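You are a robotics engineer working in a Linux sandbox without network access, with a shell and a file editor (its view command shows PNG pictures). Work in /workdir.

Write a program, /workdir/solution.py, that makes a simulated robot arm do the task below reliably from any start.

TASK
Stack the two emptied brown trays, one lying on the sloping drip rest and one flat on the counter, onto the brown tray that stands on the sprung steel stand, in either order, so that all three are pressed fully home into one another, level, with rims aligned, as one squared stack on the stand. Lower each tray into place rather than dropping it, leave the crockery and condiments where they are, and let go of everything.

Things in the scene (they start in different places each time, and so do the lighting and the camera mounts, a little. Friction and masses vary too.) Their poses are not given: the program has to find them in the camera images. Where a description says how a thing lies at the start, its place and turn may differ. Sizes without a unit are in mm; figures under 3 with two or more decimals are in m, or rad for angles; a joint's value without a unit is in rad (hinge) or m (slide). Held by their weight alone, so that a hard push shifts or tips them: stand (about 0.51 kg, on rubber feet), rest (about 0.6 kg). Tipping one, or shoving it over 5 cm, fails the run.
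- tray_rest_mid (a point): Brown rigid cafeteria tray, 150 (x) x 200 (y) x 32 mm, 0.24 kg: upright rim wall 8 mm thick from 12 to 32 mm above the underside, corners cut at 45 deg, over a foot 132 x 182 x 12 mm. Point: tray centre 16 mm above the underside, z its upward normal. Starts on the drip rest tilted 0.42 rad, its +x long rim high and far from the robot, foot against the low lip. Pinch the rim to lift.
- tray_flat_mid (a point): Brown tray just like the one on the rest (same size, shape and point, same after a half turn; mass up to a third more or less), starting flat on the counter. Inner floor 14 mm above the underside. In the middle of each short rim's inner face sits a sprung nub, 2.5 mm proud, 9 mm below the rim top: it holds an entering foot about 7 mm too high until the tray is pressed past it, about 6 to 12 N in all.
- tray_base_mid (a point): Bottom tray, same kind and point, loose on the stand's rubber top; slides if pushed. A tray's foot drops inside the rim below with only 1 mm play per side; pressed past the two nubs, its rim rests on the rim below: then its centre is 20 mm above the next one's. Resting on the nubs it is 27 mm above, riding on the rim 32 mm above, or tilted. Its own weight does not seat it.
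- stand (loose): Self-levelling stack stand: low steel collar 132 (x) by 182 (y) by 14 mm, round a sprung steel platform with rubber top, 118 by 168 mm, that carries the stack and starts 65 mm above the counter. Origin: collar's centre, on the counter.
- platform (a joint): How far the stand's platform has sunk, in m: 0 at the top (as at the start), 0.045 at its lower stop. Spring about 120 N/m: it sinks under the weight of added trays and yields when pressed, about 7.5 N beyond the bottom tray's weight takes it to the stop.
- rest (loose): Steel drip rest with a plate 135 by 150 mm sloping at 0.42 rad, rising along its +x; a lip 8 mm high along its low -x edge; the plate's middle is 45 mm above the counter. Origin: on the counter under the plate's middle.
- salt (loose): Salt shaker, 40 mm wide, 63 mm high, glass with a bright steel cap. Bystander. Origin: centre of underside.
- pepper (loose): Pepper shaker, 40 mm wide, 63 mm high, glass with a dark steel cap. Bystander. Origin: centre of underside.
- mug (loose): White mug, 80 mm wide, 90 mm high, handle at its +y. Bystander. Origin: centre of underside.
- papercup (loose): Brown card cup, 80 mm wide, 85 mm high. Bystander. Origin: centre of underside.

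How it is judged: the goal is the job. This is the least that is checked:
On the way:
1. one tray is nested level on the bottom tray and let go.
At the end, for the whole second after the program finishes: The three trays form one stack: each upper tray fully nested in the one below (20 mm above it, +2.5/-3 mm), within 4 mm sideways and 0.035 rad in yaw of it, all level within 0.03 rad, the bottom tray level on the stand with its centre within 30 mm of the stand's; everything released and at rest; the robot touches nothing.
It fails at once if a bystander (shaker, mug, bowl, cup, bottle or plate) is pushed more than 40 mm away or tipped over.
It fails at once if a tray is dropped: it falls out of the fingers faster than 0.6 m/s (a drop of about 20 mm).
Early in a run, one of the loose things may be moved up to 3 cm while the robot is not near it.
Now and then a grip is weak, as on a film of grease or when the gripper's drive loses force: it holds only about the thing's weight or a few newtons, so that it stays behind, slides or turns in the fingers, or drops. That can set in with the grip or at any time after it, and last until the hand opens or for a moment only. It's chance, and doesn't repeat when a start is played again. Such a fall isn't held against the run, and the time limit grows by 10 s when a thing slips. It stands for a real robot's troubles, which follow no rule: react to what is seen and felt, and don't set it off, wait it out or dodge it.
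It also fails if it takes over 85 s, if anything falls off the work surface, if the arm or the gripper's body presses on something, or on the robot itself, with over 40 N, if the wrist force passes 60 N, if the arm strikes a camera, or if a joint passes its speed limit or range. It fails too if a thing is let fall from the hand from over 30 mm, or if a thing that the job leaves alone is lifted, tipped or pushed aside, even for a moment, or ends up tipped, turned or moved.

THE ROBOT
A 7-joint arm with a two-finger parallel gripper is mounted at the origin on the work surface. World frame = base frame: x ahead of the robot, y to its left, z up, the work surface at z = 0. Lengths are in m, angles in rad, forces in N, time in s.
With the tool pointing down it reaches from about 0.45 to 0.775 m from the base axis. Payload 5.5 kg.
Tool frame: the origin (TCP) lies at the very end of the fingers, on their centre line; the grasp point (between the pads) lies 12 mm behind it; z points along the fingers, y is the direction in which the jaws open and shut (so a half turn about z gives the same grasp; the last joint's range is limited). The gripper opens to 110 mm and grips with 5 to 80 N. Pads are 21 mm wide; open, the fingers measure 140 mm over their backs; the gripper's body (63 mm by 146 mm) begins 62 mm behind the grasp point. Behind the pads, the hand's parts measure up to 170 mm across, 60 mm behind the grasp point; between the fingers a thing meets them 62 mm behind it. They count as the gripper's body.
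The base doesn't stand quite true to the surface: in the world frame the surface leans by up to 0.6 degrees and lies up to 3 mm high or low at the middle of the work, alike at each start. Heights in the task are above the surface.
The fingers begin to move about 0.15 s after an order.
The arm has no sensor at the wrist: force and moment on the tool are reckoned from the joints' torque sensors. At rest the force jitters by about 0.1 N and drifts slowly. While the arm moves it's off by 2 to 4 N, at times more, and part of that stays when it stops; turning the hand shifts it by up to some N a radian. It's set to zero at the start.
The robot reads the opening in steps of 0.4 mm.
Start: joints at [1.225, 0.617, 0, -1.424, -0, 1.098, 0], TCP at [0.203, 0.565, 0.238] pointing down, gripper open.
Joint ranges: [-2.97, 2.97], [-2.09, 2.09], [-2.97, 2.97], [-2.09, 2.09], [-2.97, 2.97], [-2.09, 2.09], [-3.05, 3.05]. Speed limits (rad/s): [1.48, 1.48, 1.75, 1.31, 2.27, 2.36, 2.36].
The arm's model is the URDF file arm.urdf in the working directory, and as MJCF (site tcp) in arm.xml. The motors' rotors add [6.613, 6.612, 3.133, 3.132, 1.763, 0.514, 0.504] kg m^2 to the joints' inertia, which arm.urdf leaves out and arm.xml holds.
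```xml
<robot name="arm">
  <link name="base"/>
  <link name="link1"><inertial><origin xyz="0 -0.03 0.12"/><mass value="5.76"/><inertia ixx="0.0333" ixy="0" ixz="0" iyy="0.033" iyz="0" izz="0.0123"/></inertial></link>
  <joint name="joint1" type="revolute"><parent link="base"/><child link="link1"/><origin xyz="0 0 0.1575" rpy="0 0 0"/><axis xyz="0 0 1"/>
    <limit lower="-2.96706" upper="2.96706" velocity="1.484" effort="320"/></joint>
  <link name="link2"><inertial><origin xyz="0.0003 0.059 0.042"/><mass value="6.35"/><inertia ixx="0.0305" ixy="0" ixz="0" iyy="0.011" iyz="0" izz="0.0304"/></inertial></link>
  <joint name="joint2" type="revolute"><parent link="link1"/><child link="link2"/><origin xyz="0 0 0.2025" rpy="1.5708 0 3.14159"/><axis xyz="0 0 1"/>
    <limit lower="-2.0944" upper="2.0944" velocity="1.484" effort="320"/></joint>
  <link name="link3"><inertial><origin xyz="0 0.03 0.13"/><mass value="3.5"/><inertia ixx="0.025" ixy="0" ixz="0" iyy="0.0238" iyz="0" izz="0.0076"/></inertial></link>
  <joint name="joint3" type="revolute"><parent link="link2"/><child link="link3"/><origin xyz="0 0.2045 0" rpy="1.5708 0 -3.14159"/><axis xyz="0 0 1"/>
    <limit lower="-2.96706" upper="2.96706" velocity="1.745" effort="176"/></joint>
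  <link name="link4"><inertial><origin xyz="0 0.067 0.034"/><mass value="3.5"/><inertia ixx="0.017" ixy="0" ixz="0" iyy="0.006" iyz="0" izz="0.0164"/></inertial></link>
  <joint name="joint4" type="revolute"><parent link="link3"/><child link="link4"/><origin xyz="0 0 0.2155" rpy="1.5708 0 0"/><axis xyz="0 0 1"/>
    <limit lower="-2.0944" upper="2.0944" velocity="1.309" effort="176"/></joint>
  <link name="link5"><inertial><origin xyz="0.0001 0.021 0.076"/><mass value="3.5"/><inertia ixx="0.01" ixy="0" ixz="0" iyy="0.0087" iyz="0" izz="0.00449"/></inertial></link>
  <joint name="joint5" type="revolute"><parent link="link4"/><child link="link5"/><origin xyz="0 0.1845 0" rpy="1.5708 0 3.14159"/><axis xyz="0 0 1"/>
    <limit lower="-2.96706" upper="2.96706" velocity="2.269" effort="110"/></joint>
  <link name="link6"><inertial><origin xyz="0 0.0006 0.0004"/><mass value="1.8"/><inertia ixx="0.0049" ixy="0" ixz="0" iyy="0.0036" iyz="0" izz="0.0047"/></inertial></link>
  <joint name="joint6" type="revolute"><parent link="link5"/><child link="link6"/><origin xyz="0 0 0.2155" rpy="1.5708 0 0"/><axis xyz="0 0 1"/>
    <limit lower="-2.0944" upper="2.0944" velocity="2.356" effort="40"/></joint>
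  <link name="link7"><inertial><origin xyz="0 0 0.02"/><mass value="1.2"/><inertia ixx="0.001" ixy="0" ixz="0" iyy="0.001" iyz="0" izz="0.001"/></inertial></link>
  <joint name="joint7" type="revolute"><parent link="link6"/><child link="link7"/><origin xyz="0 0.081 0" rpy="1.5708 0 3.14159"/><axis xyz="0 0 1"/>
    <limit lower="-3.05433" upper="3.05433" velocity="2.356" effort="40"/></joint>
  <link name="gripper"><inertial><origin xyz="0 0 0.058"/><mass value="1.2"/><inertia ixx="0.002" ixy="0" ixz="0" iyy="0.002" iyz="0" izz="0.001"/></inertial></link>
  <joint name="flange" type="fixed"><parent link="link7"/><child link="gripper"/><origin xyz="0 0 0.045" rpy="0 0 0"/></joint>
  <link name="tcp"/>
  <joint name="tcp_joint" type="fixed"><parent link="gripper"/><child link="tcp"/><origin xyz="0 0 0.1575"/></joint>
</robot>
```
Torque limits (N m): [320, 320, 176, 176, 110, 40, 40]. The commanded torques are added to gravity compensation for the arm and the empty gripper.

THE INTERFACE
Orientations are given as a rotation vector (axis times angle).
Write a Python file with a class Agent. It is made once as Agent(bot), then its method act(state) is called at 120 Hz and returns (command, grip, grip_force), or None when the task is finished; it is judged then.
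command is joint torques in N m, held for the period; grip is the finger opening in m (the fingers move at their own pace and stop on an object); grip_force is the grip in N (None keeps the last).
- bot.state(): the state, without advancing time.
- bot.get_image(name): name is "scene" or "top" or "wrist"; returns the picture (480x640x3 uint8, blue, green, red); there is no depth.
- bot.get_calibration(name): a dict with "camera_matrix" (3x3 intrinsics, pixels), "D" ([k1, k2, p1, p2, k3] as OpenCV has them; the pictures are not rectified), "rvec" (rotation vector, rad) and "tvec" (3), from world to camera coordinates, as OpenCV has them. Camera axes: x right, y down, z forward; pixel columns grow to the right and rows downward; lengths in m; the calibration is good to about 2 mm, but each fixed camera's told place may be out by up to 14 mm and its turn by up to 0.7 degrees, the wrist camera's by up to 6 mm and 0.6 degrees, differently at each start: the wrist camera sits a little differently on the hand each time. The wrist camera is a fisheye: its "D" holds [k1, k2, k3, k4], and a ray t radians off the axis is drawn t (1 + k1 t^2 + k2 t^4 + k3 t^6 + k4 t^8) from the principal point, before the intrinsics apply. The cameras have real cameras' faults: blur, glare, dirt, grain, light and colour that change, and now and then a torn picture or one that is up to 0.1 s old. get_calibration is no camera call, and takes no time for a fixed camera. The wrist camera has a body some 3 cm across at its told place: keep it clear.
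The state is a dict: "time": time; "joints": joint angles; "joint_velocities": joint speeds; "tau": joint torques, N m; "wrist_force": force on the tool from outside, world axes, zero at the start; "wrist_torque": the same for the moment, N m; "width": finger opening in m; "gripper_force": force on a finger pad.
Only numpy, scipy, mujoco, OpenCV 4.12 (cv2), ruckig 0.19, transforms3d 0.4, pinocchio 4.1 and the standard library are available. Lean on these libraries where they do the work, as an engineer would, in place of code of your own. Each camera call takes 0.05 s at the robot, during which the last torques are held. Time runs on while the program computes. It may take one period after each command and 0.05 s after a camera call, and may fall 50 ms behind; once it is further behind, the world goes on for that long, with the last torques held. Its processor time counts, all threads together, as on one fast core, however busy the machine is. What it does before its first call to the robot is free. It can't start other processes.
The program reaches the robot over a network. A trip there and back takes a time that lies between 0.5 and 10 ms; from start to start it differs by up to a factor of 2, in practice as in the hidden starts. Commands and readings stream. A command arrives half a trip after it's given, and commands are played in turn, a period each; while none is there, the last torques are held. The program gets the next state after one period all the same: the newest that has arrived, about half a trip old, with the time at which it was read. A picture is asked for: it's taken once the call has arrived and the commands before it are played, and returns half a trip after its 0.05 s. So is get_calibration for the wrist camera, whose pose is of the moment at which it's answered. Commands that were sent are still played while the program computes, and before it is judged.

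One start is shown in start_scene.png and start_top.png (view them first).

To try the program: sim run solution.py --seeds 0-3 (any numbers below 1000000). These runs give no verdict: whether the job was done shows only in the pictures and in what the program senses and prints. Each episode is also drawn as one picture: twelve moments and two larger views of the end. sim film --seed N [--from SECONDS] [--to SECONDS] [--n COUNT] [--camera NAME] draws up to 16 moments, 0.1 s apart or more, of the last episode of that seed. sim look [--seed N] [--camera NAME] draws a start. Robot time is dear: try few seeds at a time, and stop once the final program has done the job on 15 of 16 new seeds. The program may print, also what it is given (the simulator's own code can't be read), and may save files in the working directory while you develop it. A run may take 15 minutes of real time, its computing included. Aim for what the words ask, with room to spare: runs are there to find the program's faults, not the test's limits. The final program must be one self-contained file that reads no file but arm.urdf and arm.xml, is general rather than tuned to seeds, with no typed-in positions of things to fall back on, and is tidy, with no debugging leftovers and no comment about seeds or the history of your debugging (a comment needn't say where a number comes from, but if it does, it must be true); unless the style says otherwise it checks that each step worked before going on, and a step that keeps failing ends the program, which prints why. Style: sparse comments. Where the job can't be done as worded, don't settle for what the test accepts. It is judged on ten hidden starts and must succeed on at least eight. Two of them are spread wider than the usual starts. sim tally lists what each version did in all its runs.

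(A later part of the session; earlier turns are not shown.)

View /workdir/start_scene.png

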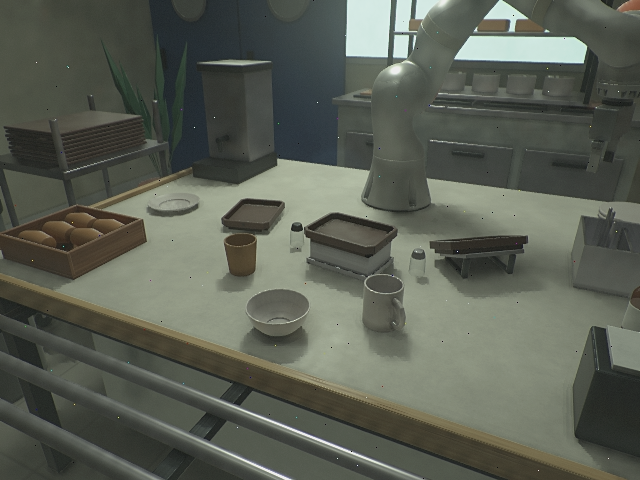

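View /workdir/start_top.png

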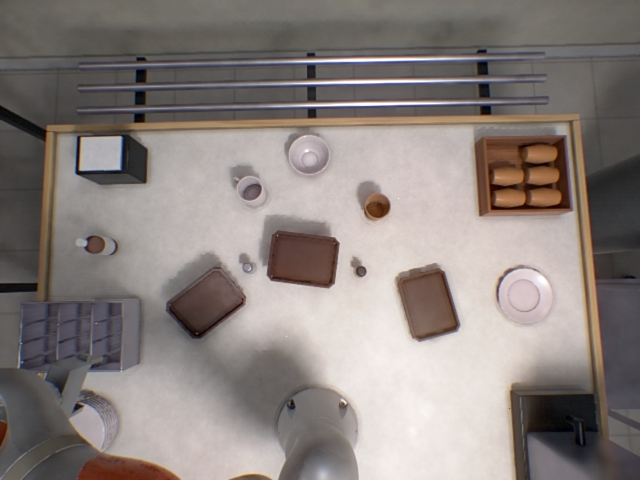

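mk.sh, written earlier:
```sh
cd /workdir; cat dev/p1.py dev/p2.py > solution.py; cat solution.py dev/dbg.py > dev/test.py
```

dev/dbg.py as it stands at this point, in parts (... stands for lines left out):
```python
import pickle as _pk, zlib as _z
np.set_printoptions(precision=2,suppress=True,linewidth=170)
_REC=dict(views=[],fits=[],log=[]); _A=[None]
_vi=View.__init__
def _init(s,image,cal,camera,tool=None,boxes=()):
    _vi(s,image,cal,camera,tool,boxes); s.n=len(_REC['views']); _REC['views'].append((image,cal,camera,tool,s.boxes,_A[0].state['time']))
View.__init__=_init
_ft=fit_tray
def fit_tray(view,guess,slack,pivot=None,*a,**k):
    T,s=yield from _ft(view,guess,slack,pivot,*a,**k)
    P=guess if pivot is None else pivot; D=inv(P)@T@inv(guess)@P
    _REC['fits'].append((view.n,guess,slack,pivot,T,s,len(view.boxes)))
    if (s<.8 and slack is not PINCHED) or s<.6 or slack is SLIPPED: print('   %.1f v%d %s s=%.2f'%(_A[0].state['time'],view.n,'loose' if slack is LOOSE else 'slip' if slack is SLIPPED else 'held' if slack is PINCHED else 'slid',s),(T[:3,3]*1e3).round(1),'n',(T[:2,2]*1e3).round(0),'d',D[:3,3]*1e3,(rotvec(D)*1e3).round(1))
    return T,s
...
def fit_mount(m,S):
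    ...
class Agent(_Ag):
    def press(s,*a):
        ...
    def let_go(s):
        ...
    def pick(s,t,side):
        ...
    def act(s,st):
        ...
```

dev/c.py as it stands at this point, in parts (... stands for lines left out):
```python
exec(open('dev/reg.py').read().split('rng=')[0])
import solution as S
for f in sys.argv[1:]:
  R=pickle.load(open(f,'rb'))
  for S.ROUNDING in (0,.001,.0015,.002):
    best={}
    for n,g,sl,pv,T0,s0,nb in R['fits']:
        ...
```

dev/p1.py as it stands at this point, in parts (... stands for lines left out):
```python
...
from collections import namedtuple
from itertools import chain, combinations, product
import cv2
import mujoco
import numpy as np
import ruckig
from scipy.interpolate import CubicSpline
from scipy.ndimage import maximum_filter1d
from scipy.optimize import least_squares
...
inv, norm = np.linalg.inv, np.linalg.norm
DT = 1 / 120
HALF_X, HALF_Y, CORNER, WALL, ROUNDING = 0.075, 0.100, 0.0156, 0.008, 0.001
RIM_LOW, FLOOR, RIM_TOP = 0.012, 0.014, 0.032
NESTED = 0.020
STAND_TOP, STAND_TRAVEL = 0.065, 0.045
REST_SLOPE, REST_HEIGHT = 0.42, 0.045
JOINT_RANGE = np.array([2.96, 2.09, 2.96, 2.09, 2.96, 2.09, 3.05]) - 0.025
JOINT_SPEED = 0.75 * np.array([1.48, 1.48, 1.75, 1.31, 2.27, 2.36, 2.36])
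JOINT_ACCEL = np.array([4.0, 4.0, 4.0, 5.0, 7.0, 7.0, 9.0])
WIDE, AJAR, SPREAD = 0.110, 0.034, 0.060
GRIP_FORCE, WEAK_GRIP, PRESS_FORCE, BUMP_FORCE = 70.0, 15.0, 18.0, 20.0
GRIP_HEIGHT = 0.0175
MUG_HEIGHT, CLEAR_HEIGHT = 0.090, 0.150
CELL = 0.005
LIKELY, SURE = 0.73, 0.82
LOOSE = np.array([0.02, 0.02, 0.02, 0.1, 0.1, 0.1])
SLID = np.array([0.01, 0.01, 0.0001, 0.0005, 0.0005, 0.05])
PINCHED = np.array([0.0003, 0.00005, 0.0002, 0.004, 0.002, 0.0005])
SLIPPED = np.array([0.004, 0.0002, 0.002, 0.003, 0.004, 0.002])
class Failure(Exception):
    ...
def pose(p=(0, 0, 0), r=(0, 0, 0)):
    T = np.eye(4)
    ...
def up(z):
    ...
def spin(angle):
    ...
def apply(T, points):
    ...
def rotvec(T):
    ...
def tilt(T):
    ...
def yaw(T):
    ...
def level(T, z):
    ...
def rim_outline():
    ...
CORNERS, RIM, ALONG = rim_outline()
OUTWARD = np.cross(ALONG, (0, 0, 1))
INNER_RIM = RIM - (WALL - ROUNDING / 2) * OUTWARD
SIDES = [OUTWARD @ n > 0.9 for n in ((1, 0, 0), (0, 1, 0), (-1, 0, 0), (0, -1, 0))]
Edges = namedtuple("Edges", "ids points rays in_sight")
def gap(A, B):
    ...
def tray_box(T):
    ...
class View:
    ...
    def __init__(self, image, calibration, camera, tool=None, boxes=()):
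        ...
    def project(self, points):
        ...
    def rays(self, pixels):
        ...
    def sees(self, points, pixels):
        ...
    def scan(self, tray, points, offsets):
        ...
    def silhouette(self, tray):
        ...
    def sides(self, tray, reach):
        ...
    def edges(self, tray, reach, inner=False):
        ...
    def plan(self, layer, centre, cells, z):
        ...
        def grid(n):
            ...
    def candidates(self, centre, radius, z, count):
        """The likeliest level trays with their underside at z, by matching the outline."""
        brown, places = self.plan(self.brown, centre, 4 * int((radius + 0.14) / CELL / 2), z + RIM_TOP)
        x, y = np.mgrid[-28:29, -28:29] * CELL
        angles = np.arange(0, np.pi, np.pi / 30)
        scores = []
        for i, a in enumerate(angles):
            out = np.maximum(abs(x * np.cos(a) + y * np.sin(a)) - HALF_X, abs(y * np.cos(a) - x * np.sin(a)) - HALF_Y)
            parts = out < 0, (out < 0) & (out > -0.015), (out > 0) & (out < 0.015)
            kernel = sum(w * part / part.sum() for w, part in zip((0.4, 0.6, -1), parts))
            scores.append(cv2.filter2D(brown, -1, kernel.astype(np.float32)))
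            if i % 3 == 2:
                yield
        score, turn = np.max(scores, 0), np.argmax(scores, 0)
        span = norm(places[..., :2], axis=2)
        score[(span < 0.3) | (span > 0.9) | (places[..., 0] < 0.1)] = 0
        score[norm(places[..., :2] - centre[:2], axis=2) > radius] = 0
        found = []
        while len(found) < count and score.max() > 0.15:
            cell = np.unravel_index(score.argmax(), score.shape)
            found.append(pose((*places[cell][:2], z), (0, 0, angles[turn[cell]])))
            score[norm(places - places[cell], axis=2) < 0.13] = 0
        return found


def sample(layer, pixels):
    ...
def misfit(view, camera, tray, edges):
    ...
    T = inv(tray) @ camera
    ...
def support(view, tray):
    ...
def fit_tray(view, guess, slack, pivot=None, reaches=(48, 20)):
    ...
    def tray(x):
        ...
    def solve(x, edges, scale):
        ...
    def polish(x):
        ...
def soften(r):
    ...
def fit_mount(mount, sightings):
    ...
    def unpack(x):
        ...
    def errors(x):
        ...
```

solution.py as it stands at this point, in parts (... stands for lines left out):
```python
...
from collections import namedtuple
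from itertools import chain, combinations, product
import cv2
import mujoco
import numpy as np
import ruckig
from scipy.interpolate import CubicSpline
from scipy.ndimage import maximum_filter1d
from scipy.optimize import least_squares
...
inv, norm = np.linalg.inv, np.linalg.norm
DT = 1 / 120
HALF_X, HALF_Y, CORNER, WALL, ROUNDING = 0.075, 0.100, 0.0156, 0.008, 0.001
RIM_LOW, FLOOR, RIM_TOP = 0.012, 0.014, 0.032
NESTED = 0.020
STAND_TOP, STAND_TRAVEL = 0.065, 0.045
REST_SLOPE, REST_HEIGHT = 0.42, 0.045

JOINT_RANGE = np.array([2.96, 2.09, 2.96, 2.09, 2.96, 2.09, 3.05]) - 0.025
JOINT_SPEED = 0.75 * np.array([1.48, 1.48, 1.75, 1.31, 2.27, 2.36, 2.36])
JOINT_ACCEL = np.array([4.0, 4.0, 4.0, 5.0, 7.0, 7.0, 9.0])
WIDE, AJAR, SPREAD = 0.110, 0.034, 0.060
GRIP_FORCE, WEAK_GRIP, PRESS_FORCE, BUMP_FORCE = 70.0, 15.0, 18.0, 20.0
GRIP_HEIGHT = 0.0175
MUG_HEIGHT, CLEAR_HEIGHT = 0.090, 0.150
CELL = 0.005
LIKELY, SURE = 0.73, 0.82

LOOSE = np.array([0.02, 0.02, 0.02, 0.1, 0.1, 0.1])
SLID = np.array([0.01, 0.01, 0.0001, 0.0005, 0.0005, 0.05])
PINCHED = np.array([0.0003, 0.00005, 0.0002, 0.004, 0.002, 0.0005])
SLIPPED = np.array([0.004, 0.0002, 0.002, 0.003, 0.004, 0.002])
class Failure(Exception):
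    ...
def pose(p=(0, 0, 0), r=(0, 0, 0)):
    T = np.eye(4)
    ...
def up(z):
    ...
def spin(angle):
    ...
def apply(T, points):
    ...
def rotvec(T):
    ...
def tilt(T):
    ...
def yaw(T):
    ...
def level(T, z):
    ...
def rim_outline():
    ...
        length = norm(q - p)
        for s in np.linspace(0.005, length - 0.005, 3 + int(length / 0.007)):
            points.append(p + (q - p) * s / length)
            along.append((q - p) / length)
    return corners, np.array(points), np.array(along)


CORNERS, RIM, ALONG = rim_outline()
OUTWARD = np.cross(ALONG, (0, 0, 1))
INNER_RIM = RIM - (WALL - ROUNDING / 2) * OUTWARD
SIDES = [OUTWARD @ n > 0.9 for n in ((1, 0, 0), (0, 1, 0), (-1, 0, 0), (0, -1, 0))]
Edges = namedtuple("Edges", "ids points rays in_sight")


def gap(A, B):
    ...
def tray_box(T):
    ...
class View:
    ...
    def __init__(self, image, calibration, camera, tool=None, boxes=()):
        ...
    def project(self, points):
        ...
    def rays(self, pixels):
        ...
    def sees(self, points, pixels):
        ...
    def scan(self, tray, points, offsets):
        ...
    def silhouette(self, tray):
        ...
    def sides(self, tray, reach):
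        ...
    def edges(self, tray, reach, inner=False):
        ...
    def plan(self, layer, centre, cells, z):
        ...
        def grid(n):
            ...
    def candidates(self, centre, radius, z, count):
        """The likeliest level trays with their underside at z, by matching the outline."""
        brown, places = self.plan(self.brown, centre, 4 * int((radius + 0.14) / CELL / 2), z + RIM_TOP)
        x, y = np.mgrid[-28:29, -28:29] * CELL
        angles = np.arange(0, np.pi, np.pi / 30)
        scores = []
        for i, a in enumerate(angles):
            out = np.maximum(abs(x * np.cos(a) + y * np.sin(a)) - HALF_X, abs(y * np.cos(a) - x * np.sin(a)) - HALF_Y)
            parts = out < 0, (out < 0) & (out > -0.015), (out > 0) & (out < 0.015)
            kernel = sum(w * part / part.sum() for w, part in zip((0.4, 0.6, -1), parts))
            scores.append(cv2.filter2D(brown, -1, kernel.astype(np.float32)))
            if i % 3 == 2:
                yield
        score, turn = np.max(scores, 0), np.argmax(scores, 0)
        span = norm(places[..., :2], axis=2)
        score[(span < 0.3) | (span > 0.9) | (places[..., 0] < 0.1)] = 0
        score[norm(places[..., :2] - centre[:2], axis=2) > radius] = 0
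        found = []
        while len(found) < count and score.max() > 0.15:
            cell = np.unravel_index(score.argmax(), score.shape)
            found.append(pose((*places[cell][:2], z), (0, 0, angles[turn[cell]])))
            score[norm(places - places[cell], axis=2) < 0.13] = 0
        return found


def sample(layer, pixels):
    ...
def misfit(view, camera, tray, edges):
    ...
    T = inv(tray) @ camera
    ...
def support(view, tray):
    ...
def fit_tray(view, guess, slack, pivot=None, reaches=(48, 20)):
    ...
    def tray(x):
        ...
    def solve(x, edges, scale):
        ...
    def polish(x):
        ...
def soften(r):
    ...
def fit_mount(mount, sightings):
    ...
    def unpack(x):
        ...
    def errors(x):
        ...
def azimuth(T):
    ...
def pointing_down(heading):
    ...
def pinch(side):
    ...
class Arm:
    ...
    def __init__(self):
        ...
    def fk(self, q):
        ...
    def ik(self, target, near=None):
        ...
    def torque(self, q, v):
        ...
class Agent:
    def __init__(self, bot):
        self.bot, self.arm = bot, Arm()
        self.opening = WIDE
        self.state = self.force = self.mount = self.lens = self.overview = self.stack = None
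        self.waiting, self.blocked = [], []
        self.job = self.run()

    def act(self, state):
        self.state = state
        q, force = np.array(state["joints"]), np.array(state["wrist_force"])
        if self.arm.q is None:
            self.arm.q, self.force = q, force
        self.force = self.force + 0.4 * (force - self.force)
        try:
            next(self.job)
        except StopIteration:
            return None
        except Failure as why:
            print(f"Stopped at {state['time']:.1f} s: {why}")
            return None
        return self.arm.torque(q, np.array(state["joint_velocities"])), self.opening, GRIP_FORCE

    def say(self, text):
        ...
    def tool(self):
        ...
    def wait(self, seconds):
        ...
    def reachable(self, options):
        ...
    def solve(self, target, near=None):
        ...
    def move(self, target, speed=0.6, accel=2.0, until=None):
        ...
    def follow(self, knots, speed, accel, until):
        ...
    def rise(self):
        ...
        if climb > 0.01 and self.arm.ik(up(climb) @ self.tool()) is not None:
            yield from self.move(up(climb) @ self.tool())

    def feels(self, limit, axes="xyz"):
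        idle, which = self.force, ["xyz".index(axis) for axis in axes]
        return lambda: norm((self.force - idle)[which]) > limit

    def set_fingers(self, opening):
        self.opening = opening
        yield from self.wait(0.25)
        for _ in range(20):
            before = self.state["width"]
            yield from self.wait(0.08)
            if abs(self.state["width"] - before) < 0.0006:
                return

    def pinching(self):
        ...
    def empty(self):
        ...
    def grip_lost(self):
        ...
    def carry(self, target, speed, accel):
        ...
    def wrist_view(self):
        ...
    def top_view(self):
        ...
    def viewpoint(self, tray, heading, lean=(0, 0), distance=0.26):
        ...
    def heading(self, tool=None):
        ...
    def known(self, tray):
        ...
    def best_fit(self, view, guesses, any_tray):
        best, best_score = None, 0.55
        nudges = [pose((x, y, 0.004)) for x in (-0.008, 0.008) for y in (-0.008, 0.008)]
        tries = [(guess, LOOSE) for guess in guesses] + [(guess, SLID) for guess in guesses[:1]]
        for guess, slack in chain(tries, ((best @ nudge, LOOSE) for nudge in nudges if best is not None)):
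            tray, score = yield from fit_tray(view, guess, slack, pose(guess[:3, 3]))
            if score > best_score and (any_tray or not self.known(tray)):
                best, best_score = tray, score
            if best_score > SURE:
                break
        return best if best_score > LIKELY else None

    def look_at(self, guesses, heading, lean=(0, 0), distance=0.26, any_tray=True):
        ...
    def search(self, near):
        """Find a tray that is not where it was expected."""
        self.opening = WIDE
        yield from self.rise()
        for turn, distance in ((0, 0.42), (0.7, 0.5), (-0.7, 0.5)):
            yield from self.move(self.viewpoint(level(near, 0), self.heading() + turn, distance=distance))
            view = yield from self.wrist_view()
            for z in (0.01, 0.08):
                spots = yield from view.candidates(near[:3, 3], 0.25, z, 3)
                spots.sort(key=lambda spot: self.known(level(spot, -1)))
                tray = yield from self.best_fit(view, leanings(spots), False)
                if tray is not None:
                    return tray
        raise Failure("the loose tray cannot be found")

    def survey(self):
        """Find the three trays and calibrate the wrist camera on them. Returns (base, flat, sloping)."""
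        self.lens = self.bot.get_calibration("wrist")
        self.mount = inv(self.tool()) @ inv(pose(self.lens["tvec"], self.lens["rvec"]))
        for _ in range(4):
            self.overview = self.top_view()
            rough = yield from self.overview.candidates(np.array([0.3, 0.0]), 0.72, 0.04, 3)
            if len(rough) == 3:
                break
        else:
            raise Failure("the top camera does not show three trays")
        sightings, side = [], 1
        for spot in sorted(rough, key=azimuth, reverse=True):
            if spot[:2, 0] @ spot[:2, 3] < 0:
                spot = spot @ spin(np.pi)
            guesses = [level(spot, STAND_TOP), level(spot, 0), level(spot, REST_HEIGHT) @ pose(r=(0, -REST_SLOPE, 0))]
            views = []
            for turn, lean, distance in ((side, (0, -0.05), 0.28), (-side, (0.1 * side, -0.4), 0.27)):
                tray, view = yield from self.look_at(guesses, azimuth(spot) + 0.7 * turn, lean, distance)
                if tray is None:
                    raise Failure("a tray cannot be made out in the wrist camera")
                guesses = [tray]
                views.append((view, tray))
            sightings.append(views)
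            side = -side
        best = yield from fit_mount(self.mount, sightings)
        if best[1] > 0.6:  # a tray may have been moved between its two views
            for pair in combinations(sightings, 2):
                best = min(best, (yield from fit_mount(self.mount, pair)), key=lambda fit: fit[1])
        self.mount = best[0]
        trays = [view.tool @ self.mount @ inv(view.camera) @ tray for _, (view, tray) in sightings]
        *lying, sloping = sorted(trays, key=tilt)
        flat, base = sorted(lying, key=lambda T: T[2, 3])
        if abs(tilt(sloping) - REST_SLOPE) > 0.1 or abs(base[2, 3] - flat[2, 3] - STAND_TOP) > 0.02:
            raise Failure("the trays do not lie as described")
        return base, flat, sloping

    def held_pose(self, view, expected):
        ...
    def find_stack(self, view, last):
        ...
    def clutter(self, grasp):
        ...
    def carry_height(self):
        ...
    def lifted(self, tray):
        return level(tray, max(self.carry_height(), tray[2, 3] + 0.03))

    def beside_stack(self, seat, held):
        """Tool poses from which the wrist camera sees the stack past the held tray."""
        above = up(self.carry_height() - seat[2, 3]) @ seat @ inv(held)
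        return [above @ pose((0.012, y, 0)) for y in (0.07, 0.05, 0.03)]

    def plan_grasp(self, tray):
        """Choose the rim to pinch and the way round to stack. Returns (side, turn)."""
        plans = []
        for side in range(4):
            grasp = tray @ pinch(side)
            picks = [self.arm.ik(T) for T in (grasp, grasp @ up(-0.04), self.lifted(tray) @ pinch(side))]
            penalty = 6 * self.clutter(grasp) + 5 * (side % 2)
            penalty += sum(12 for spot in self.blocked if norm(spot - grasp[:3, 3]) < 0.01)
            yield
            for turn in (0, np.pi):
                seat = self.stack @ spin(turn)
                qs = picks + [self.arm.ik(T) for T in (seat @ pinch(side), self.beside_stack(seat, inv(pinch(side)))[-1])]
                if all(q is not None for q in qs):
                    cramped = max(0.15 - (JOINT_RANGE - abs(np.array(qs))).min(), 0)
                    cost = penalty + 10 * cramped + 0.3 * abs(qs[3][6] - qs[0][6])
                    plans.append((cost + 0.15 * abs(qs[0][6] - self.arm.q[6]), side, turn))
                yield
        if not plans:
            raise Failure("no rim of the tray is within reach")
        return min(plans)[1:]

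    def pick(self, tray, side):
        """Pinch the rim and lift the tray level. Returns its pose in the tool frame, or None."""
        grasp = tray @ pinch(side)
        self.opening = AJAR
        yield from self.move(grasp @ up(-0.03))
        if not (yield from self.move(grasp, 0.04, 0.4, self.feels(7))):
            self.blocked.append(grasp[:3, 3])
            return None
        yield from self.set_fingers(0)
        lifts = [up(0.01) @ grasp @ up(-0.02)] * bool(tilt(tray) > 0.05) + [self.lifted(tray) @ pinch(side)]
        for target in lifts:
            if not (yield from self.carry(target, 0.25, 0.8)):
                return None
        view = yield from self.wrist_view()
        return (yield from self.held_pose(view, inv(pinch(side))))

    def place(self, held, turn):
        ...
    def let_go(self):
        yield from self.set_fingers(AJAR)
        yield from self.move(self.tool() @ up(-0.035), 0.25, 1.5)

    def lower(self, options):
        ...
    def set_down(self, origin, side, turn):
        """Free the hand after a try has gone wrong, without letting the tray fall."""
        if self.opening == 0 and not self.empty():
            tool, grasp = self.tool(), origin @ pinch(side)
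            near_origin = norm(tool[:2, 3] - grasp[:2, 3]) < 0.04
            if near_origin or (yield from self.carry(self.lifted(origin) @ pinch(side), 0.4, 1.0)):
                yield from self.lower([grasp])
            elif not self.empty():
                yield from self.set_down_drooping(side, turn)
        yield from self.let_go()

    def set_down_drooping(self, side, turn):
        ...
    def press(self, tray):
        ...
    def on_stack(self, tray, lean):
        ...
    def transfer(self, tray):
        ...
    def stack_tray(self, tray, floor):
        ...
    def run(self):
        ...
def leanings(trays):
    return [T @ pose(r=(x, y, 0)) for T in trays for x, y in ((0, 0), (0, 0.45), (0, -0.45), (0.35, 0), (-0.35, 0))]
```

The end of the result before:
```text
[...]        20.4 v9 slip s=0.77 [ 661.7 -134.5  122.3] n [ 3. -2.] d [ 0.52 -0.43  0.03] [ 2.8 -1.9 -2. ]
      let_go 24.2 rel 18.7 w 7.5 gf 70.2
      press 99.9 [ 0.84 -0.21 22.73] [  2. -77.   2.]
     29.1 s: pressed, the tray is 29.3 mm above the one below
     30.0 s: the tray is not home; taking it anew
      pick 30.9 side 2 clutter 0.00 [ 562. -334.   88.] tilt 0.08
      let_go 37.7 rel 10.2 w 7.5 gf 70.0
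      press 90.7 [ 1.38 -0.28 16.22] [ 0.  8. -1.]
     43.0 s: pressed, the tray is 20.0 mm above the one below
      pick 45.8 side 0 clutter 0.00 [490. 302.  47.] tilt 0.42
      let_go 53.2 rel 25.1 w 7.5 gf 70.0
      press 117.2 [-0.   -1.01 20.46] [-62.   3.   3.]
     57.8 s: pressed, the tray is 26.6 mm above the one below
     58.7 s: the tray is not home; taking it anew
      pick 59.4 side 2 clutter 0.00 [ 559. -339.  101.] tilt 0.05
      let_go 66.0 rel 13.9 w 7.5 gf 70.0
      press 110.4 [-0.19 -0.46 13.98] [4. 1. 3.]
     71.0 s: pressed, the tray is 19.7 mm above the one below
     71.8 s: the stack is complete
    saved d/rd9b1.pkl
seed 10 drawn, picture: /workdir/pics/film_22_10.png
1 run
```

```bash
cd /workdir; python3 - <<'E'
exec(open('dev/ed.py').read())
p2.cut("            for z in (0.01, 0.08):","        raise Failure(\"the loose",'''            spots = []
            for z in (0.0, 0.06):
                spots += yield from view.candidates(near[:3, 3], 0.25, z, 2 if turn == 0 else 3)
            spots.sort(key=lambda spot: norm(spot[:2, 3] - near[:2, 3]))
            tray = yield from self.best_fit(view, [self.stack @ up(NESTED), *leanings(spots)], False)
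            if tray is not None:
                return tray
''')
p2.rep("for T in trays for x, y in ((0, 0), (0, 0.45), (0, -0.45), (0.35, 0), (-0.35, 0))]","for x, y in ((0, 0), (0, 0.5), (0, -0.5), (0.4, 0), (-0.4, 0)) for T in trays]")
p2.rep("if score > best_score and (any_tray","if score > best_score and plausible(view, tray) and (any_tray")
p1.rep("def fit_tray(",'''def plausible(view, tray):
    rim = apply(tray, RIM)
    return rim[:, 2].min() > 0.005 and tilt(tray) < 1.0 and view.sees(rim, view.project(rim)).mean() > 0.6


def fit_tray(''')
import pickle,glob,zlib
for f in glob.glob('d/r*.pkl'):
    k=zlib.crc32(pickle.load(open(f,'rb'))['views'][0][2].round(3).tobytes()); print(f,1+k%2,(1.2,2.0,2.8,3.2,3.6,4.3)[k//2%6])
F('dev/dbg.py').rep("if (s<.8 and slack is not PINCHED) or s<.6 or slack is SLIPPED:","if (.66<s<.78 and slack is LOOSE) or (s<.5 and slack is PINCHED) or (s<.75 and slack is SLID and pivot is None):")
E
sh dev/mk.sh; sim run dev/test_weak.py --seeds 9; sim run dev/test_weak.py --seeds 11-13
```

```text
d/rda8d.pkl 2 3.6
d/rb87b.pkl 2 2.0
d/rd870.pkl 1 2.8
d/rec4c.pkl 1 2.8
d/r82d1.pkl 2 1.2
d/r1168.pkl 1 3.6
d/rf878.pkl 1 2.8
d/r29b1.pkl 2 3.6
d/rd9b1.pkl 2 3.6
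d/rfe91.pkl 2 1.2
seed 9: ran (49.59 s, 0.17 s of it while the program computed)
  peaks (forces smoothed over 0.04 s; joint_speed as a share of its limit): {'wrist_N': 19.8, 'joint_speed': 0.75}
  printed:
      mount [-2.5  -2.4   0.05] [-5.08 -1.62 -1.57] 0.27 [array([508., 384.,  49.]), array([ 551., -111.,    1.]), array([ 400., -288.,   66.])]
      press 70.7 [0. 0. 0.] [0. 0. 0.]
      pick 17.9 side 0 clutter 0.00 [ 550. -108.    1.] tilt 0.00
      WEAKENED 23.0667 [ 0.47 -0.28  0.12]
     23.4 s: the tray is not held or seen well enough to place
      let_go 24.0 rel 22.8 w 8.7 gf 6.1
      press 90.8 [ 0.22 -0.16 21.6 ] [ -2. -34.   1.]
     30.6 s: pressed, the tray is 20.0 mm above the one below
      pick 33.5 side 0 clutter 0.00 [510. 387.  48.] tilt 0.43
      let_go 42.2 rel 13.5 w 7.5 gf 70.0
      press 110.8 [ 0.3  -0.03 13.06] [-3. -3.  0.]
     47.4 s: pressed, the tray is 20.0 mm above the one below
     48.3 s: the stack is complete
    saved d/r1168.pkl
seed 9 drawn, picture: /workdir/pics/film_23_9.png
1 run
seed 11: ran (7.59 s, 0.16 s of it while the program computed)
  peaks (forces smoothed over 0.04 s; joint_speed as a share of its limit): {'wrist_N': 5.28, 'joint_speed': 0.75}
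  printed:
    Stopped at 6.3 s: a pose that the job needs is out of reach
    saved d/r06e0.pkl
seed 12: ran (56.0 s, 0.2 s of it while the program computed)
  peaks (forces smoothed over 0.04 s; joint_speed as a share of its limit): {'wrist_N': 19.16, 'joint_speed': 0.75}
  printed:
      mount [-0.2  -0.35  2.16] [ 1.59  3.57 -0.77] 0.29 [array([554., 323.,  50.]), array([548.,  55.,   4.]), array([ 442., -222.,   68.])]
      press 71.2 [0. 0. 0.] [0. 0. 0.]
      pick 17.1 side 0 clutter 0.00 [549.  55.   2.] tilt 0.00
      let_go 24.3 rel 13.6 w 7.5 gf 70.0
      press 91.2 [-0.24 -0.03 10.31] [-6. -2. -1.]
     29.4 s: pressed, the tray is 20.0 mm above the one below
      pick 32.3 side 0 clutter 0.00 [555. 322.  48.] tilt 0.42
      WEAKENED 36.6333 [ 0.58 -0.05  0.14]
     37.1 s: the tray is not held or seen well enough to place
      let_go 38.6 rel -16.3 w 8.7 gf 6.2
       41.2 v15 loose s=0.74 [ 440.  -210.   102.2] n [27. 82.] d [-1.17 12.53  5.68] [-79.5  30.7  -9.6]
     41.2 s: the tray is not home; taking it anew
      pick 42.4 side 2 clutter 0.07 [522.   1.   2.] tilt 0.00
      let_go 48.8 rel 25.1 w 7.5 gf 70.0
      press 111.2 [-0.5  -0.12 20.01] [-3.  3. -1.]
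     53.8 s: pressed, the tray is 20.0 mm above the one below
     54.7 s: the stack is complete
    saved d/re0e1.pkl
seed 13: ran (62.53 s, 0.24 s of it while the program computed)
  peaks (forces smoothed over 0.04 s; joint_speed as a share of its limit): {'wrist_N': 18.69, 'joint_speed': 0.75}
  printed:
      mount [-2.55 -2.59  0.69] [-4.07 -5.32 -0.51] 0.27 [array([428., 242.,  49.]), array([659.,  81.,   3.]), array([ 466., -203.,   67.])]
      press 71.3 [-0.  0.  0.] [0. 0. 0.]
      pick 17.2 side 2 clutter 0.00 [657.  85.   2.] tilt 0.01
     19.8 s: the tray is not held or seen well enough to place
      let_go 19.8 rel -34.8 w 0.4 gf 0.0
     22.5 s: the tray is not home; taking it anew
      pick 23.6 side 2 clutter 0.00 [658.  86.   3.] tilt 0.01
      WEAKENED 27.2083 [ 0.59 -0.03  0.14]
     27.6 s: the tray is not held or seen well enough to place
      let_go 27.6 rel 56.2 w 0.4 gf 0.0
     29.7 s: the tray is not home; taking it anew
      pick 30.9 side 0 clutter 0.14 [592. -24.   2.] tilt 0.01
      let_go 39.6 rel 10.7 w 7.5 gf 70.0
      press 91.3 [ 0.05 -0.02 10.06] [-2.  3. -3.]
     44.9 s: pressed, the tray is 20.0 mm above the one below
      pick 47.7 side 0 clutter 0.00 [430. 246.  48.] tilt 0.42
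      let_go 55.1 rel 25.0 w 7.5 gf 70.0
      press 111.2 [ 0.31 -0.96 22.45] [-15.   2.  -3.]
     60.4 s: pressed, the tray is 19.9 mm above the one below
     61.2 s: the stack is complete
    saved d/rda63.pkl
seed 11 drawn, picture: /workdir/pics/film_26_11.png
seed 12 drawn, picture: /workdir/pics/film_26_12.png
seed 13 drawn, picture: /workdir/pics/film_26_13.png
3 run
```

```bash
cd /workdir; cat > dev/reach.py <<'E'
exec(open('dev/reg.py').read().split('rng=')[0])
R=pickle.load(open('d/r06e0.pkl','rb'))
v=View(*R['views'][0][:5]); print([(c[:2,3].round(3),round(yaw(c),2)) for c in run(v.candidates(np.array([.3,0]),.72,.04,3))],[f[4][:3,3]*1e3 for f in R['fits']])
A=Agent(None); A.mount=inv(R['views'][1][3])@R['views'][1][2]; A.arm.q=np.array([0,.6,0,-1.4,0,1.1,0.]); A.overview=v; v.grey[:]=0
def ok(f):
    try: f(); return 1
    except Failure: return 0
for r in np.arange(.36,.83,.03):
    o=[]
    for z in (0,.065):
        T=pose((r,0,z)); o.append(''.join(str(ok(lambda:A.viewpoint(T,h,l,d))) for h,l,d in((.7,(0,-.05),.28),(-.7,(.1,-.4),.27),(1.57,(0,0),.26),(-1.57,(0,0),.26),(1.57,(0,0),.42),(0,(0,0),.5))))
    A.stack=pose((.5,.3,.065)); A.waiting=[]
    def pl(T):
        try: return str(run(A.plan_grasp(T))[0])
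        except Failure: return '-'
    o.append('flat '+''.join(pl(pose((r,0,0),(0,0,a))) for a in np.arange(0,3.1,.39)))
    o.append('rest '+''.join(pl(pose((r,0,.047),(0,0,a))@pose(r=(0,-.42,0))) for a in np.arange(-1,1.1,.33)))
    s=''
    for a in np.arange(0,3.1,.39): A.stack=pose((r,0,.075),(0,0,a)); s+=pl(pose((.5,.3,0)))
    print('%.2f'%r,*o,'stand',s)
E
python3 dev/reach.py; python3 -c "
import pickle,cv2;cv2.imwrite('m.png',pickle.load(open('d/r06e0.pkl','rb'))['views'][0][0])"
```

View /workdir/m.png

```text
[(array([0.36, 0.25]), np.float64(0.52)), (array([ 0.49, -0.09]), np.float64(2.93)), (array([ 0.69, -0.57]), np.float64(1.57))] [array([378.17, 248.25,  -0.82]), array([360.08, 279.02,   0.37]), array([491.71, -89.28,  63.28]), array([495.56, -97.61,  60.92])]
0.36 000011 101011 flat 00333332 rest ------- stand ---3311-
0.39 101011 111111 flat 00003222 rest 1-----3 stand 00003110
0.42 111111 111111 flat 00002222 rest 1-----3 stand 00003000
0.45 111111 111111 flat 00002222 rest 11---33 stand 00000000
0.48 111111 111111 flat 00002222 rest 00---33 stand 00000000
0.51 111111 111111 flat 00022222 rest 000-032 stand 00000000
0.54 111111 111111 flat 02222222 rest 0000002 stand 00000000
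0.57 111111 111111 flat 02222222 rest 0000002 stand 00000000
0.60 111111 111111 flat 02222222 rest 0000022 stand 00000000
0.63 111111 111111 flat 02222222 rest 0000022 stand 00000000
0.66 111111 111111 flat 02222222 rest 0000222 stand 00000000
0.69 111111 111111 flat 02222222 rest 0000222 stand 00000000
0.72 111111 111110 flat 02222222 rest 0000222 stand 00000000
0.75 111110 111100 flat 22222220 rest 0222222 stand 22000002
0.78 111100 111100 flat 22222000 rest 3222222 stand 22000222
0.81 111100 111100 flat 22221000 rest 3222222 stand 22003322
```

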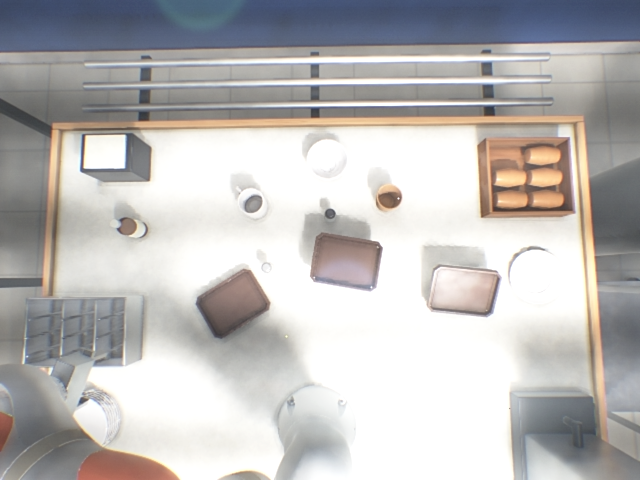

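```bash
cd /workdir; for s in $(seq 100 139); do sim look --seed $s --camera top; done | awk '{print $2}' > d/looks.txt; wc -l d/looks.txt
python3 - <<'E'
exec(open('dev/ed.py').read())
p1.cut("        brown, places = self.plan(","        score, turn =",'''        closed = cv2.morphologyEx(cv2.blur(self.grey, (2, 2)), cv2.MORPH_CLOSE, np.ones((9, 9)))
        lines = np.clip(3 * (0.92 - self.grey / (closed + 1)), 0, 1)  # all that glare leaves of a tray
        cells = 4 * int((radius + 0.14) / CELL / 2)
        brown, places = self.plan(np.maximum(self.brown, lines), centre, cells, z + RIM_TOP)
        x, y = np.mgrid[-28:29, -28:29] * CELL
        angles = np.arange(0, np.pi, np.pi / 30)
        scores = []
        for a in angles:
            u, v = x * np.cos(a) + y * np.sin(a), y * np.cos(a) - x * np.sin(a)
            beyond = np.array([u - HALF_X, v - HALF_Y, -u - HALF_X, -v - HALF_Y])
            steps = []
            for side, out in enumerate(beyond):
                band = (beyond.argmax(0) == side) & (abs(out) < 0.016)
                inside, outside = band & (out < 0), band & (out > 0)
                steps.append(cv2.filter2D(brown, -1, (inside / inside.sum() - outside / outside.sum()).astype(np.float32)))
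                if side % 2:
                    yield
            scores.append((np.mean(steps, 0) + np.min(steps, 0)) / 2)
''')
p1.rep("(span > 0.9)","(span > 0.83)")
p1.rep("            cell = np.unravel","            SC.append(score.max())\n            cell = np.unravel")
E
(cat dev/p1.py; echo 'SC=[]') > dev/t1.py; sed -i '/SC.append/d' dev/p1.py
cat > dev/top.py <<'E'
import sys,pickle,glob,time; sys.path.insert(0,'dev')
from t1 import *
def run(g):
    try:
        while 1: next(g)
    except StopIteration as e: return e.value
V=[pickle.load(open(f,'rb'))['views'][0] for f in sorted(glob.glob('d/r*.pkl'))]
V+=[(cv2.imread(f.strip()),)+V[0][1:] for f in open('d/looks.txt')]; out=[]
for i,a in enumerate(V):
    v=View(*a[:3]); SC.clear(); t=time.time(); C=run(v.candidates(np.array([.3,0]),.72,.04,4)); print(i,np.round(SC,2),np.round([norm(c[:2,3]) for c in C[:3]],2),round(time.time()-t,2)); im=a[0].copy()
    for c in C[:3]: cv2.polylines(im,[v.project(apply(c,CORNERS)).astype(int)],True,(0,255,0),2)
    out.append(cv2.resize(im[130:380,80:580],(270,135)))
out+=[out[0]*0]*(-len(out)%7); cv2.imwrite('m.png',np.vstack([np.hstack(out[i:i+7]) for i in range(0,len(out),7)]))
E
OMP_NUM_THREADS=1 python3 dev/top.py
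```

View /workdir/m.png

```text
40 d/looks.txt
0 [0.41 0.36 0.28] [0.5  0.44 0.59] 0.81
1 [0.68 0.67 0.62 0.15] [0.5  0.55 0.65] 0.79
2 [0.72 0.6  0.59 0.18] [0.6  0.53 0.68] 0.8
3 [0.74 0.59 0.39 0.18] [0.62 0.65 0.54] 0.8
4 [0.69 0.63 0.45 0.16] [0.52 0.53 0.66] 0.81
5 [0.7  0.52 0.43] [0.59 0.59 0.53] 0.79
6 [0.58 0.55 0.53] [0.65 0.57 0.66] 0.76
7 [0.7  0.46 0.35 0.17] [0.52 0.69 0.51] 0.76
8 [0.67 0.62 0.54 0.24] [0.46 0.57 0.64] 0.75
9 [0.65 0.58 0.56] [0.49 0.56 0.64] 0.78
10 [0.69 0.57 0.55] [0.49 0.53 0.53] 0.76
11 [0.65 0.55 0.51 0.23] [0.56 0.67 0.6 ] 0.76
12 [0.62 0.62 0.57] [0.61 0.41 0.64] 0.75
13 [0.62 0.57 0.54] [0.62 0.6  0.51] 0.75
14 [0.63 0.58 0.45] [0.67 0.63 0.6 ] 0.74
15 [0.61 0.6  0.53] [0.59 0.43 0.52] 0.74
16 [0.6  0.55 0.35 0.21] [0.59 0.7  0.65] 0.74
17 [0.7  0.62 0.57 0.15] [0.54 0.54 0.65] 0.73
18 [0.67 0.66 0.55] [0.44 0.47 0.64] 0.73
19 [0.74 0.7  0.52 0.18] [0.6  0.52 0.55] 0.78
20 [0.74 0.61 0.51] [0.5  0.47 0.73] 0.75
21 [0.64 0.62 0.56] [0.48 0.54 0.6 ] 0.77
22 [0.69 0.59 0.55] [0.52 0.58 0.61] 0.76
23 [0.72 0.64 0.63] [0.51 0.63 0.55] 0.75
24 [0.69 0.6  0.58 0.17] [0.5  0.56 0.48] 0.77
25 [0.7  0.62 0.49] [0.57 0.58 0.57] 0.76
26 [0.63 0.62 0.36] [0.49 0.62 0.55] 0.76
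27 [0.59 0.58 0.48 0.25] [0.67 0.64 0.56] 0.75
28 [0.66 0.35 0.33] [0.58 0.54 0.59] 0.76
29 [0.44 0.41 0.18] [0.57 0.48 0.47] 0.73
30 [0.71 0.62 0.5 ] [0.47 0.54 0.53] 0.77
31 [0.71 0.6  0.36] [0.6  0.51 0.52] 0.77
32 [0.66 0.63 0.47] [0.55 0.66 0.67] 0.76
33 [0.72 0.57 0.5 ] [0.65 0.57 0.65] 0.76
34 [0.73 0.73 0.54 0.21] [0.5  0.55 0.52] 0.79
35 [0.65 0.62 0.33 0.17] [0.5  0.55 0.62] 0.8
36 [0.67 0.65 0.37 0.23] [0.57 0.55 0.56] 0.78
37 [0.62 0.53 0.43] [0.57 0.7  0.56] 0.76
38 [0.58 0.52 0.24 0.19] [0.49 0.59 0.73] 0.75
39 [0.65 0.6  0.57] [0.56 0.47 0.56] 0.78
40 [0.62 0.58 0.54] [0.64 0.62 0.45] 0.76
41 [0.73 0.67 0.44] [0.62 0.62 0.64] 0.77
42 [0.57 0.53 0.52] [0.61 0.45 0.49] 0.8
43 [0.7  0.56 0.56 0.21] [0.56 0.56 0.5 ] 0.78
44 [0.61 0.56 0.55] [0.65 0.47 0.63] 0.75
45 [0.63 0.51 0.46 0.16] [0.4  0.67 0.56] 0.74
46 [0.66 0.59 0.59 0.22] [0.49 0.61 0.68] 0.78
47 [0.66 0.58 0.51 0.16] [0.64 0.56 0.58] 0.79
48 [0.63 0.62 0.58 0.23] [0.52 0.58 0.54] 0.76
49 [0.64 0.53 0.36] [0.6  0.68 0.62] 0.76
50 [0.74 0.61 0.59] [0.61 0.64 0.58] 0.79
51 [0.62 0.61 0.57 0.25] [0.56 0.62 0.63] 0.77
52 [0.64 0.62 0.53 0.18] [0.64 0.58 0.6 ] 0.75
```

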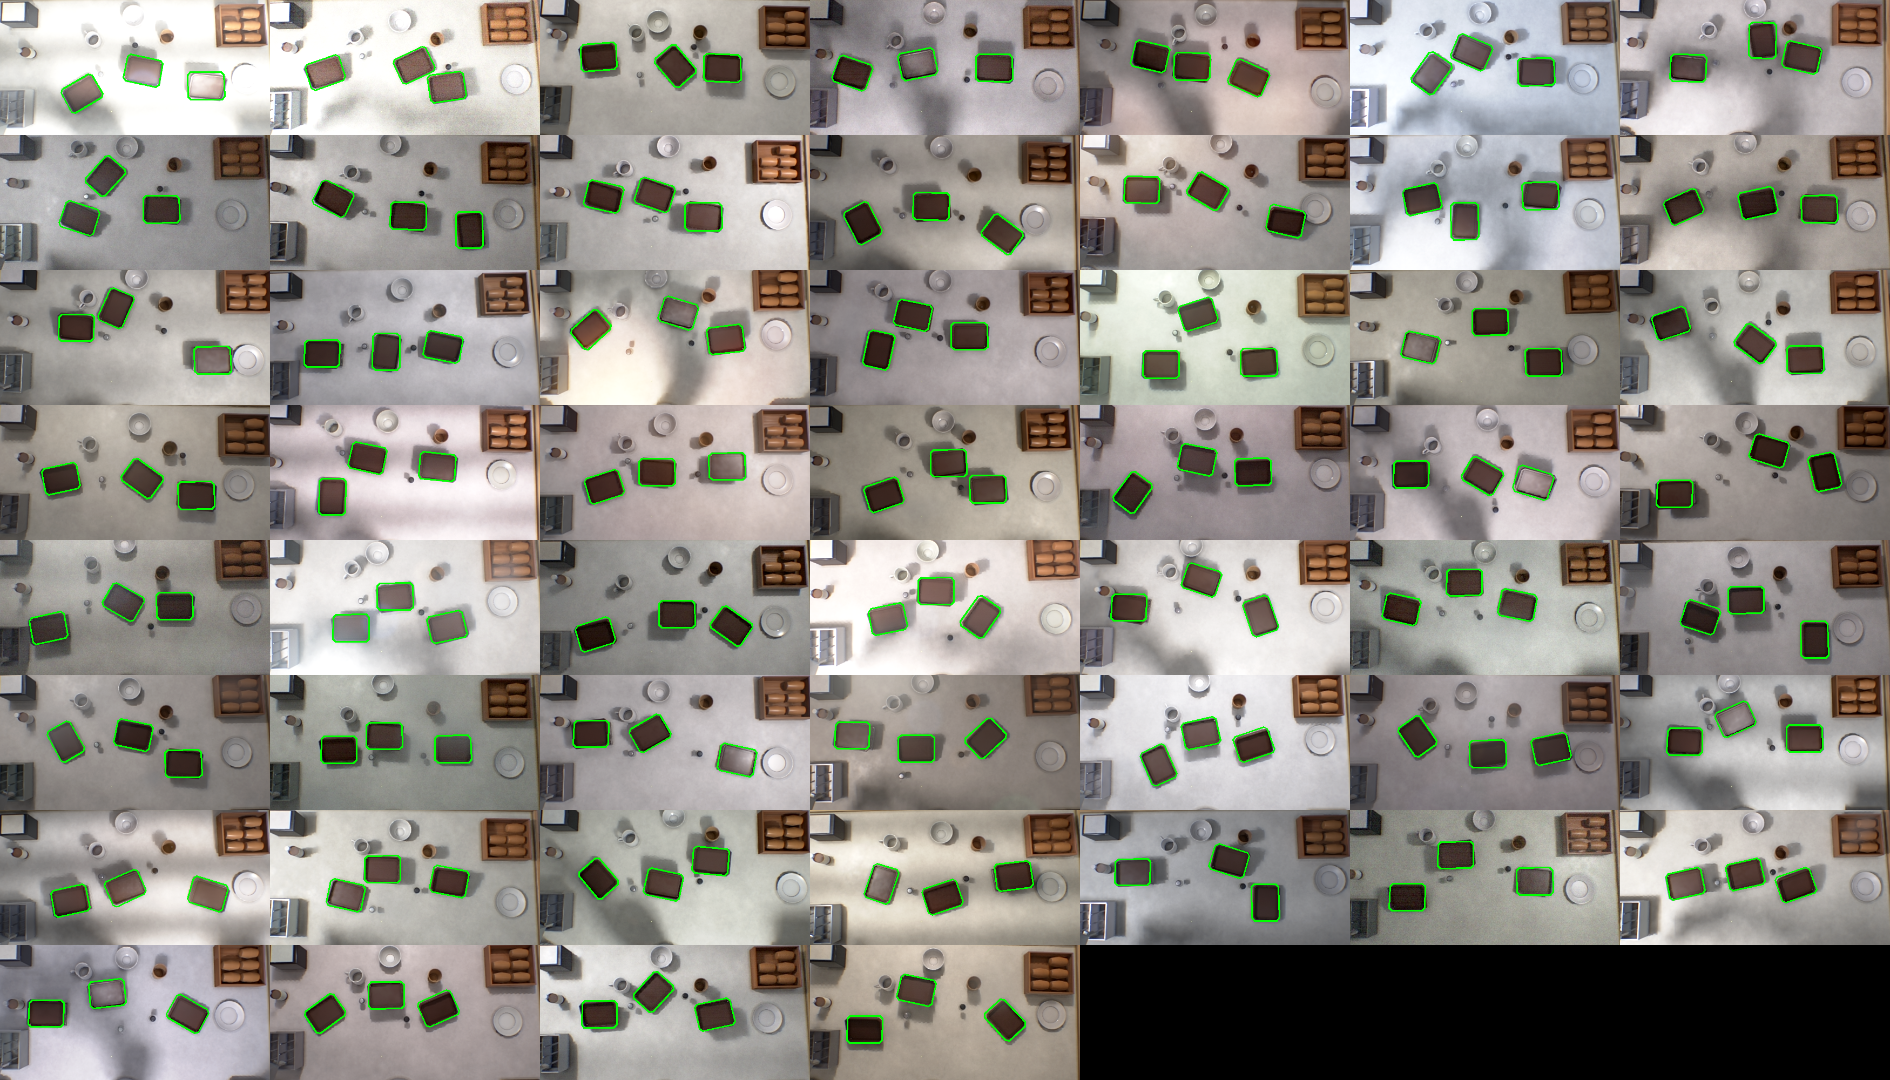

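```bash
cd /workdir; python3 - <<'E'
exec(open('dev/ed.py').read())
p1.cut("        x, y = np.mgrid[-28:29","        score, turn =",'''        scores = []
        for _, kernels in TEMPLATES:
            steps = []
            for pair in (kernels[:2], kernels[2:]):
                steps += [cv2.filter2D(brown, -1, kernel) for kernel in pair]
                yield
            scores.append((np.mean(steps, 0) + np.min(steps, 0)) / 2)
''')
p1.rep("angles[turn[cell]]","TEMPLATES[turn[cell]][0]")
p1.rep("score.max() > 0.15","score.max() > 0.08")
p1.rep("CORNERS, RIM, ALONG = rim_outline()\n",'''def side_kernels(angle):
    """Filters that respond to the step across each side of a level tray turned by `angle`."""
    x, y = np.mgrid[-28:29, -28:29] * CELL
    u, v = x * np.cos(angle) + y * np.sin(angle), y * np.cos(angle) - x * np.sin(angle)
    beyond = np.array([u - HALF_X, v - HALF_Y, -u - HALF_X, -v - HALF_Y])
    kernels = []
    for side, out in enumerate(beyond):
        band = (beyond.argmax(0) == side) & (abs(out) < 0.016)
        inside, outside = band & (out < 0), band & (out > 0)
        kernels.append((inside / inside.sum() - outside / outside.sum()).astype(np.float32))
    return kernels


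TEMPLATES = [(angle, side_kernels(angle)) for angle in np.arange(30) * np.pi / 30]
CORNERS, RIM, ALONG = rim_outline()
''')
p1.rep("GRIP_FORCE, WEAK_GRIP, PRESS_FORCE, BUMP_FORCE = 70.0, 15.0, 18.0, 20.0","FIRM_GRIP, GENTLE_GRIP, WEAK_GRIP = 70.0, 20.0, 15.0\nPRESS_FORCE, BUMP_FORCE = 18.0, 20.0")
p2.cut("        for _ in range(4):\n            self.overview","        best = yield from fit_mount(self.mount, sightings)",'''        self.overview = self.top_view()
        spots = yield from self.overview.candidates(np.array([0.4, 0.0]), 0.66, 0.04, 6)
        sightings = []
        for spot in sorted(spots[:3], key=azimuth, reverse=True) + spots[3:]:
            views = yield from self.inspect(spot, (-1) ** len(sightings))
            if views and all(gap(views[1][1], other[1][1]) > 0.08 for other in sightings):
                sightings.append(views)
            if len(sightings) == 3:
                break
        else:
            raise Failure(f"only {len(sightings)} of the three trays can be found")
''')
p2.rep("    def survey(",'''    def inspect(self, spot, swing):
        """Two differently turned and leaning views of the tray at `spot`, or None if there is none."""
        if spot[:2, 0] @ spot[:2, 3] < 0:
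            spot = spot @ spin(np.pi)
        guesses = [level(spot, STAND_TOP), level(spot, 0), level(spot, REST_HEIGHT) @ pose(r=(0, -REST_SLOPE, 0))]
        views = []
        for turn, lean, distance in ((swing, (0, -0.05), 0.28), (-swing, (0.1 * swing, -0.4), 0.27)):
            tray, view = yield from self.look_at(guesses, azimuth(spot) + 0.7 * turn, lean, distance)
            if tray is None:
                return None
            guesses = [tray]
            views.append((view, tray))
        return views

    def survey(''')
p2.rep("self.opening, GRIP_FORCE","self.opening, self.squeeze")
p2.rep("        self.opening = WIDE\n        self.state","        self.opening, self.squeeze = WIDE, FIRM_GRIP\n        self.state")
p2.rep('''    def set_fingers(self, opening):
        self.opening = opening
''','''    def set_fingers(self, opening, squeeze=FIRM_GRIP):
        self.opening, self.squeeze = opening, squeeze
''')
p2.rep("    def plan_grasp(",'''    def grasp_pose(self, tray, side):
        """Where to pinch. On a high rim near the base the tool leans less, and closing levels the tray."""
        square = tray @ pinch(side)
        for ease in np.clip(-square[2, 1], 0, (0, 0.06, 0.12, 0.2, 0.3)):
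            grasp = square @ up(-0.007) @ pose(r=(-ease, 0, 0)) @ up(0.007)
            if all(self.arm.ik(T) is not None for T in (grasp @ up(-STANDOFF), grasp)):
                return grasp
        return None

    def plan_grasp(''')
p2.cut("            grasp = tray @ pinch(side)\n            picks","            penalty =",'''            grasp = self.grasp_pose(tray, side)
            yield
            if grasp is None:
                continue
            picks = [self.arm.ik(T) for T in (grasp, self.lifted(tray) @ pinch(side))]
''')
p2.rep('''    def pick(self, tray, side):''','''    def pick(self, tray, side):''')
p2.rep('''        grasp = tray @ pinch(side)
        self.opening = AJAR
        yield from self.move(grasp @ up(-0.03))''','''        grasp = self.grasp_pose(tray, side)
        self.opening = AJAR
        yield from self.move(grasp @ up(-STANDOFF))''')
p2.rep('''        yield from self.set_fingers(0)
''','''        if tilt(inv(grasp) @ tray @ pinch(side)) > 0.03:
            yield from self.set_fingers(0, GENTLE_GRIP)
        yield from self.set_fingers(0)
''')
p2.rep("[up(0.01) @ grasp @ up(-0.02)]","[up(0.02) @ grasp @ up(-0.01)]")
p2.rep("tool, grasp = self.tool(), origin @ pinch(side)","tool, grasp = self.tool(), self.grasp_pose(origin, side)")
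p2.rep("self.move(self.tool() @ up(-0.035), 0.25, 1.5)","self.move(self.reachable([self.tool() @ up(-STANDOFF), up(STANDOFF) @ self.tool()]), 0.25, 1.5)")
p1.rep("GRIP_HEIGHT = 0.0175","GRIP_HEIGHT, STANDOFF = 0.0175, 0.032")
E
sh dev/mk.sh; sed 's/(0, 0.06, 0.12, 0.2, 0.3)/(0.25,)/' dev/test.py > dev/test_ease.py; sim run dev/test_ease.py --seeds 11; python3 dev/reach.py | cut -c1-70 | head -8
```

```text
seed 11: ran (49.05 s, 0.66 s of it while the program computed)
  peaks (forces smoothed over 0.04 s; joint_speed as a share of its limit): {'wrist_N': 20.98, 'joint_speed': 0.75}
  printed:
      mount [-0.84 -5.09 -5.34] [ 1.89 -8.22 -2.77] 2.62 [array([360., 279.,   0.]), array([496., -98.,  61.]), array([ 414., -438.,   39.])]
      mount [ -0.44   1.73 -27.83] [19.51  3.66 -3.73] 0.68 [array([360., 279.,   0.]), array([496., -98.,  61.])]
      mount [ 2.3  -5.04 16.4 ] [ 6.19 -8.4   1.53] 0.48 [array([360., 279.,   0.]), array([ 414., -438.,   39.])]
      mount [-0.63 -5.51 -5.45] [ 0.51 -8.85 -3.75] 0.23 [array([496., -98.,  61.]), array([ 414., -438.,   39.])]
      press 71.9 [0. 0. 0.] [0. 0. 0.]
      pick 19.0 side 0 clutter 0.00 [367. 282.   3.] tilt 0.01
      let_go 25.7 rel 24.9 w 7.5 gf 70.0
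      press 91.9 [-0.47  0.27 19.71] [ 6. -6. -2.]
     31.6 s: pressed, the tray is 20.0 mm above the one below
      pick 34.1 side 0 clutter 0.00 [ 418. -443.   44.] tilt 0.41
      let_go 41.5 rel 23.1 w 7.5 gf 69.8
      press 111.8 [-0.19 -0.27 16.5 ] [ 3.  2. -2.]
     46.9 s: pressed, the tray is 19.9 mm above the one below
     47.8 s: the stack is complete
    saved d/r06e0.pkl
seed 11 drawn, picture: /workdir/pics/film_27_11.png
1 run
[(array([ 0.49, -0.09]), np.float64(2.93)), (array([0.36, 0.25]), np.f
0.36 000011 101011 flat 00333332 rest ------- stand ---3111-
0.39 101011 111111 flat 00003222 rest 1-----3 stand 00001110
0.42 111111 111111 flat 00002222 rest 0000000 stand 00001000
0.45 111111 111111 flat 00002222 rest 0000000 stand 00000000
0.48 111111 111111 flat 00022222 rest 0000000 stand 00000000
0.51 111111 111111 flat 00022222 rest 0000000 stand 00000000
0.54 111111 111111 flat 02222222 rest 0000002 stand 00000000
```

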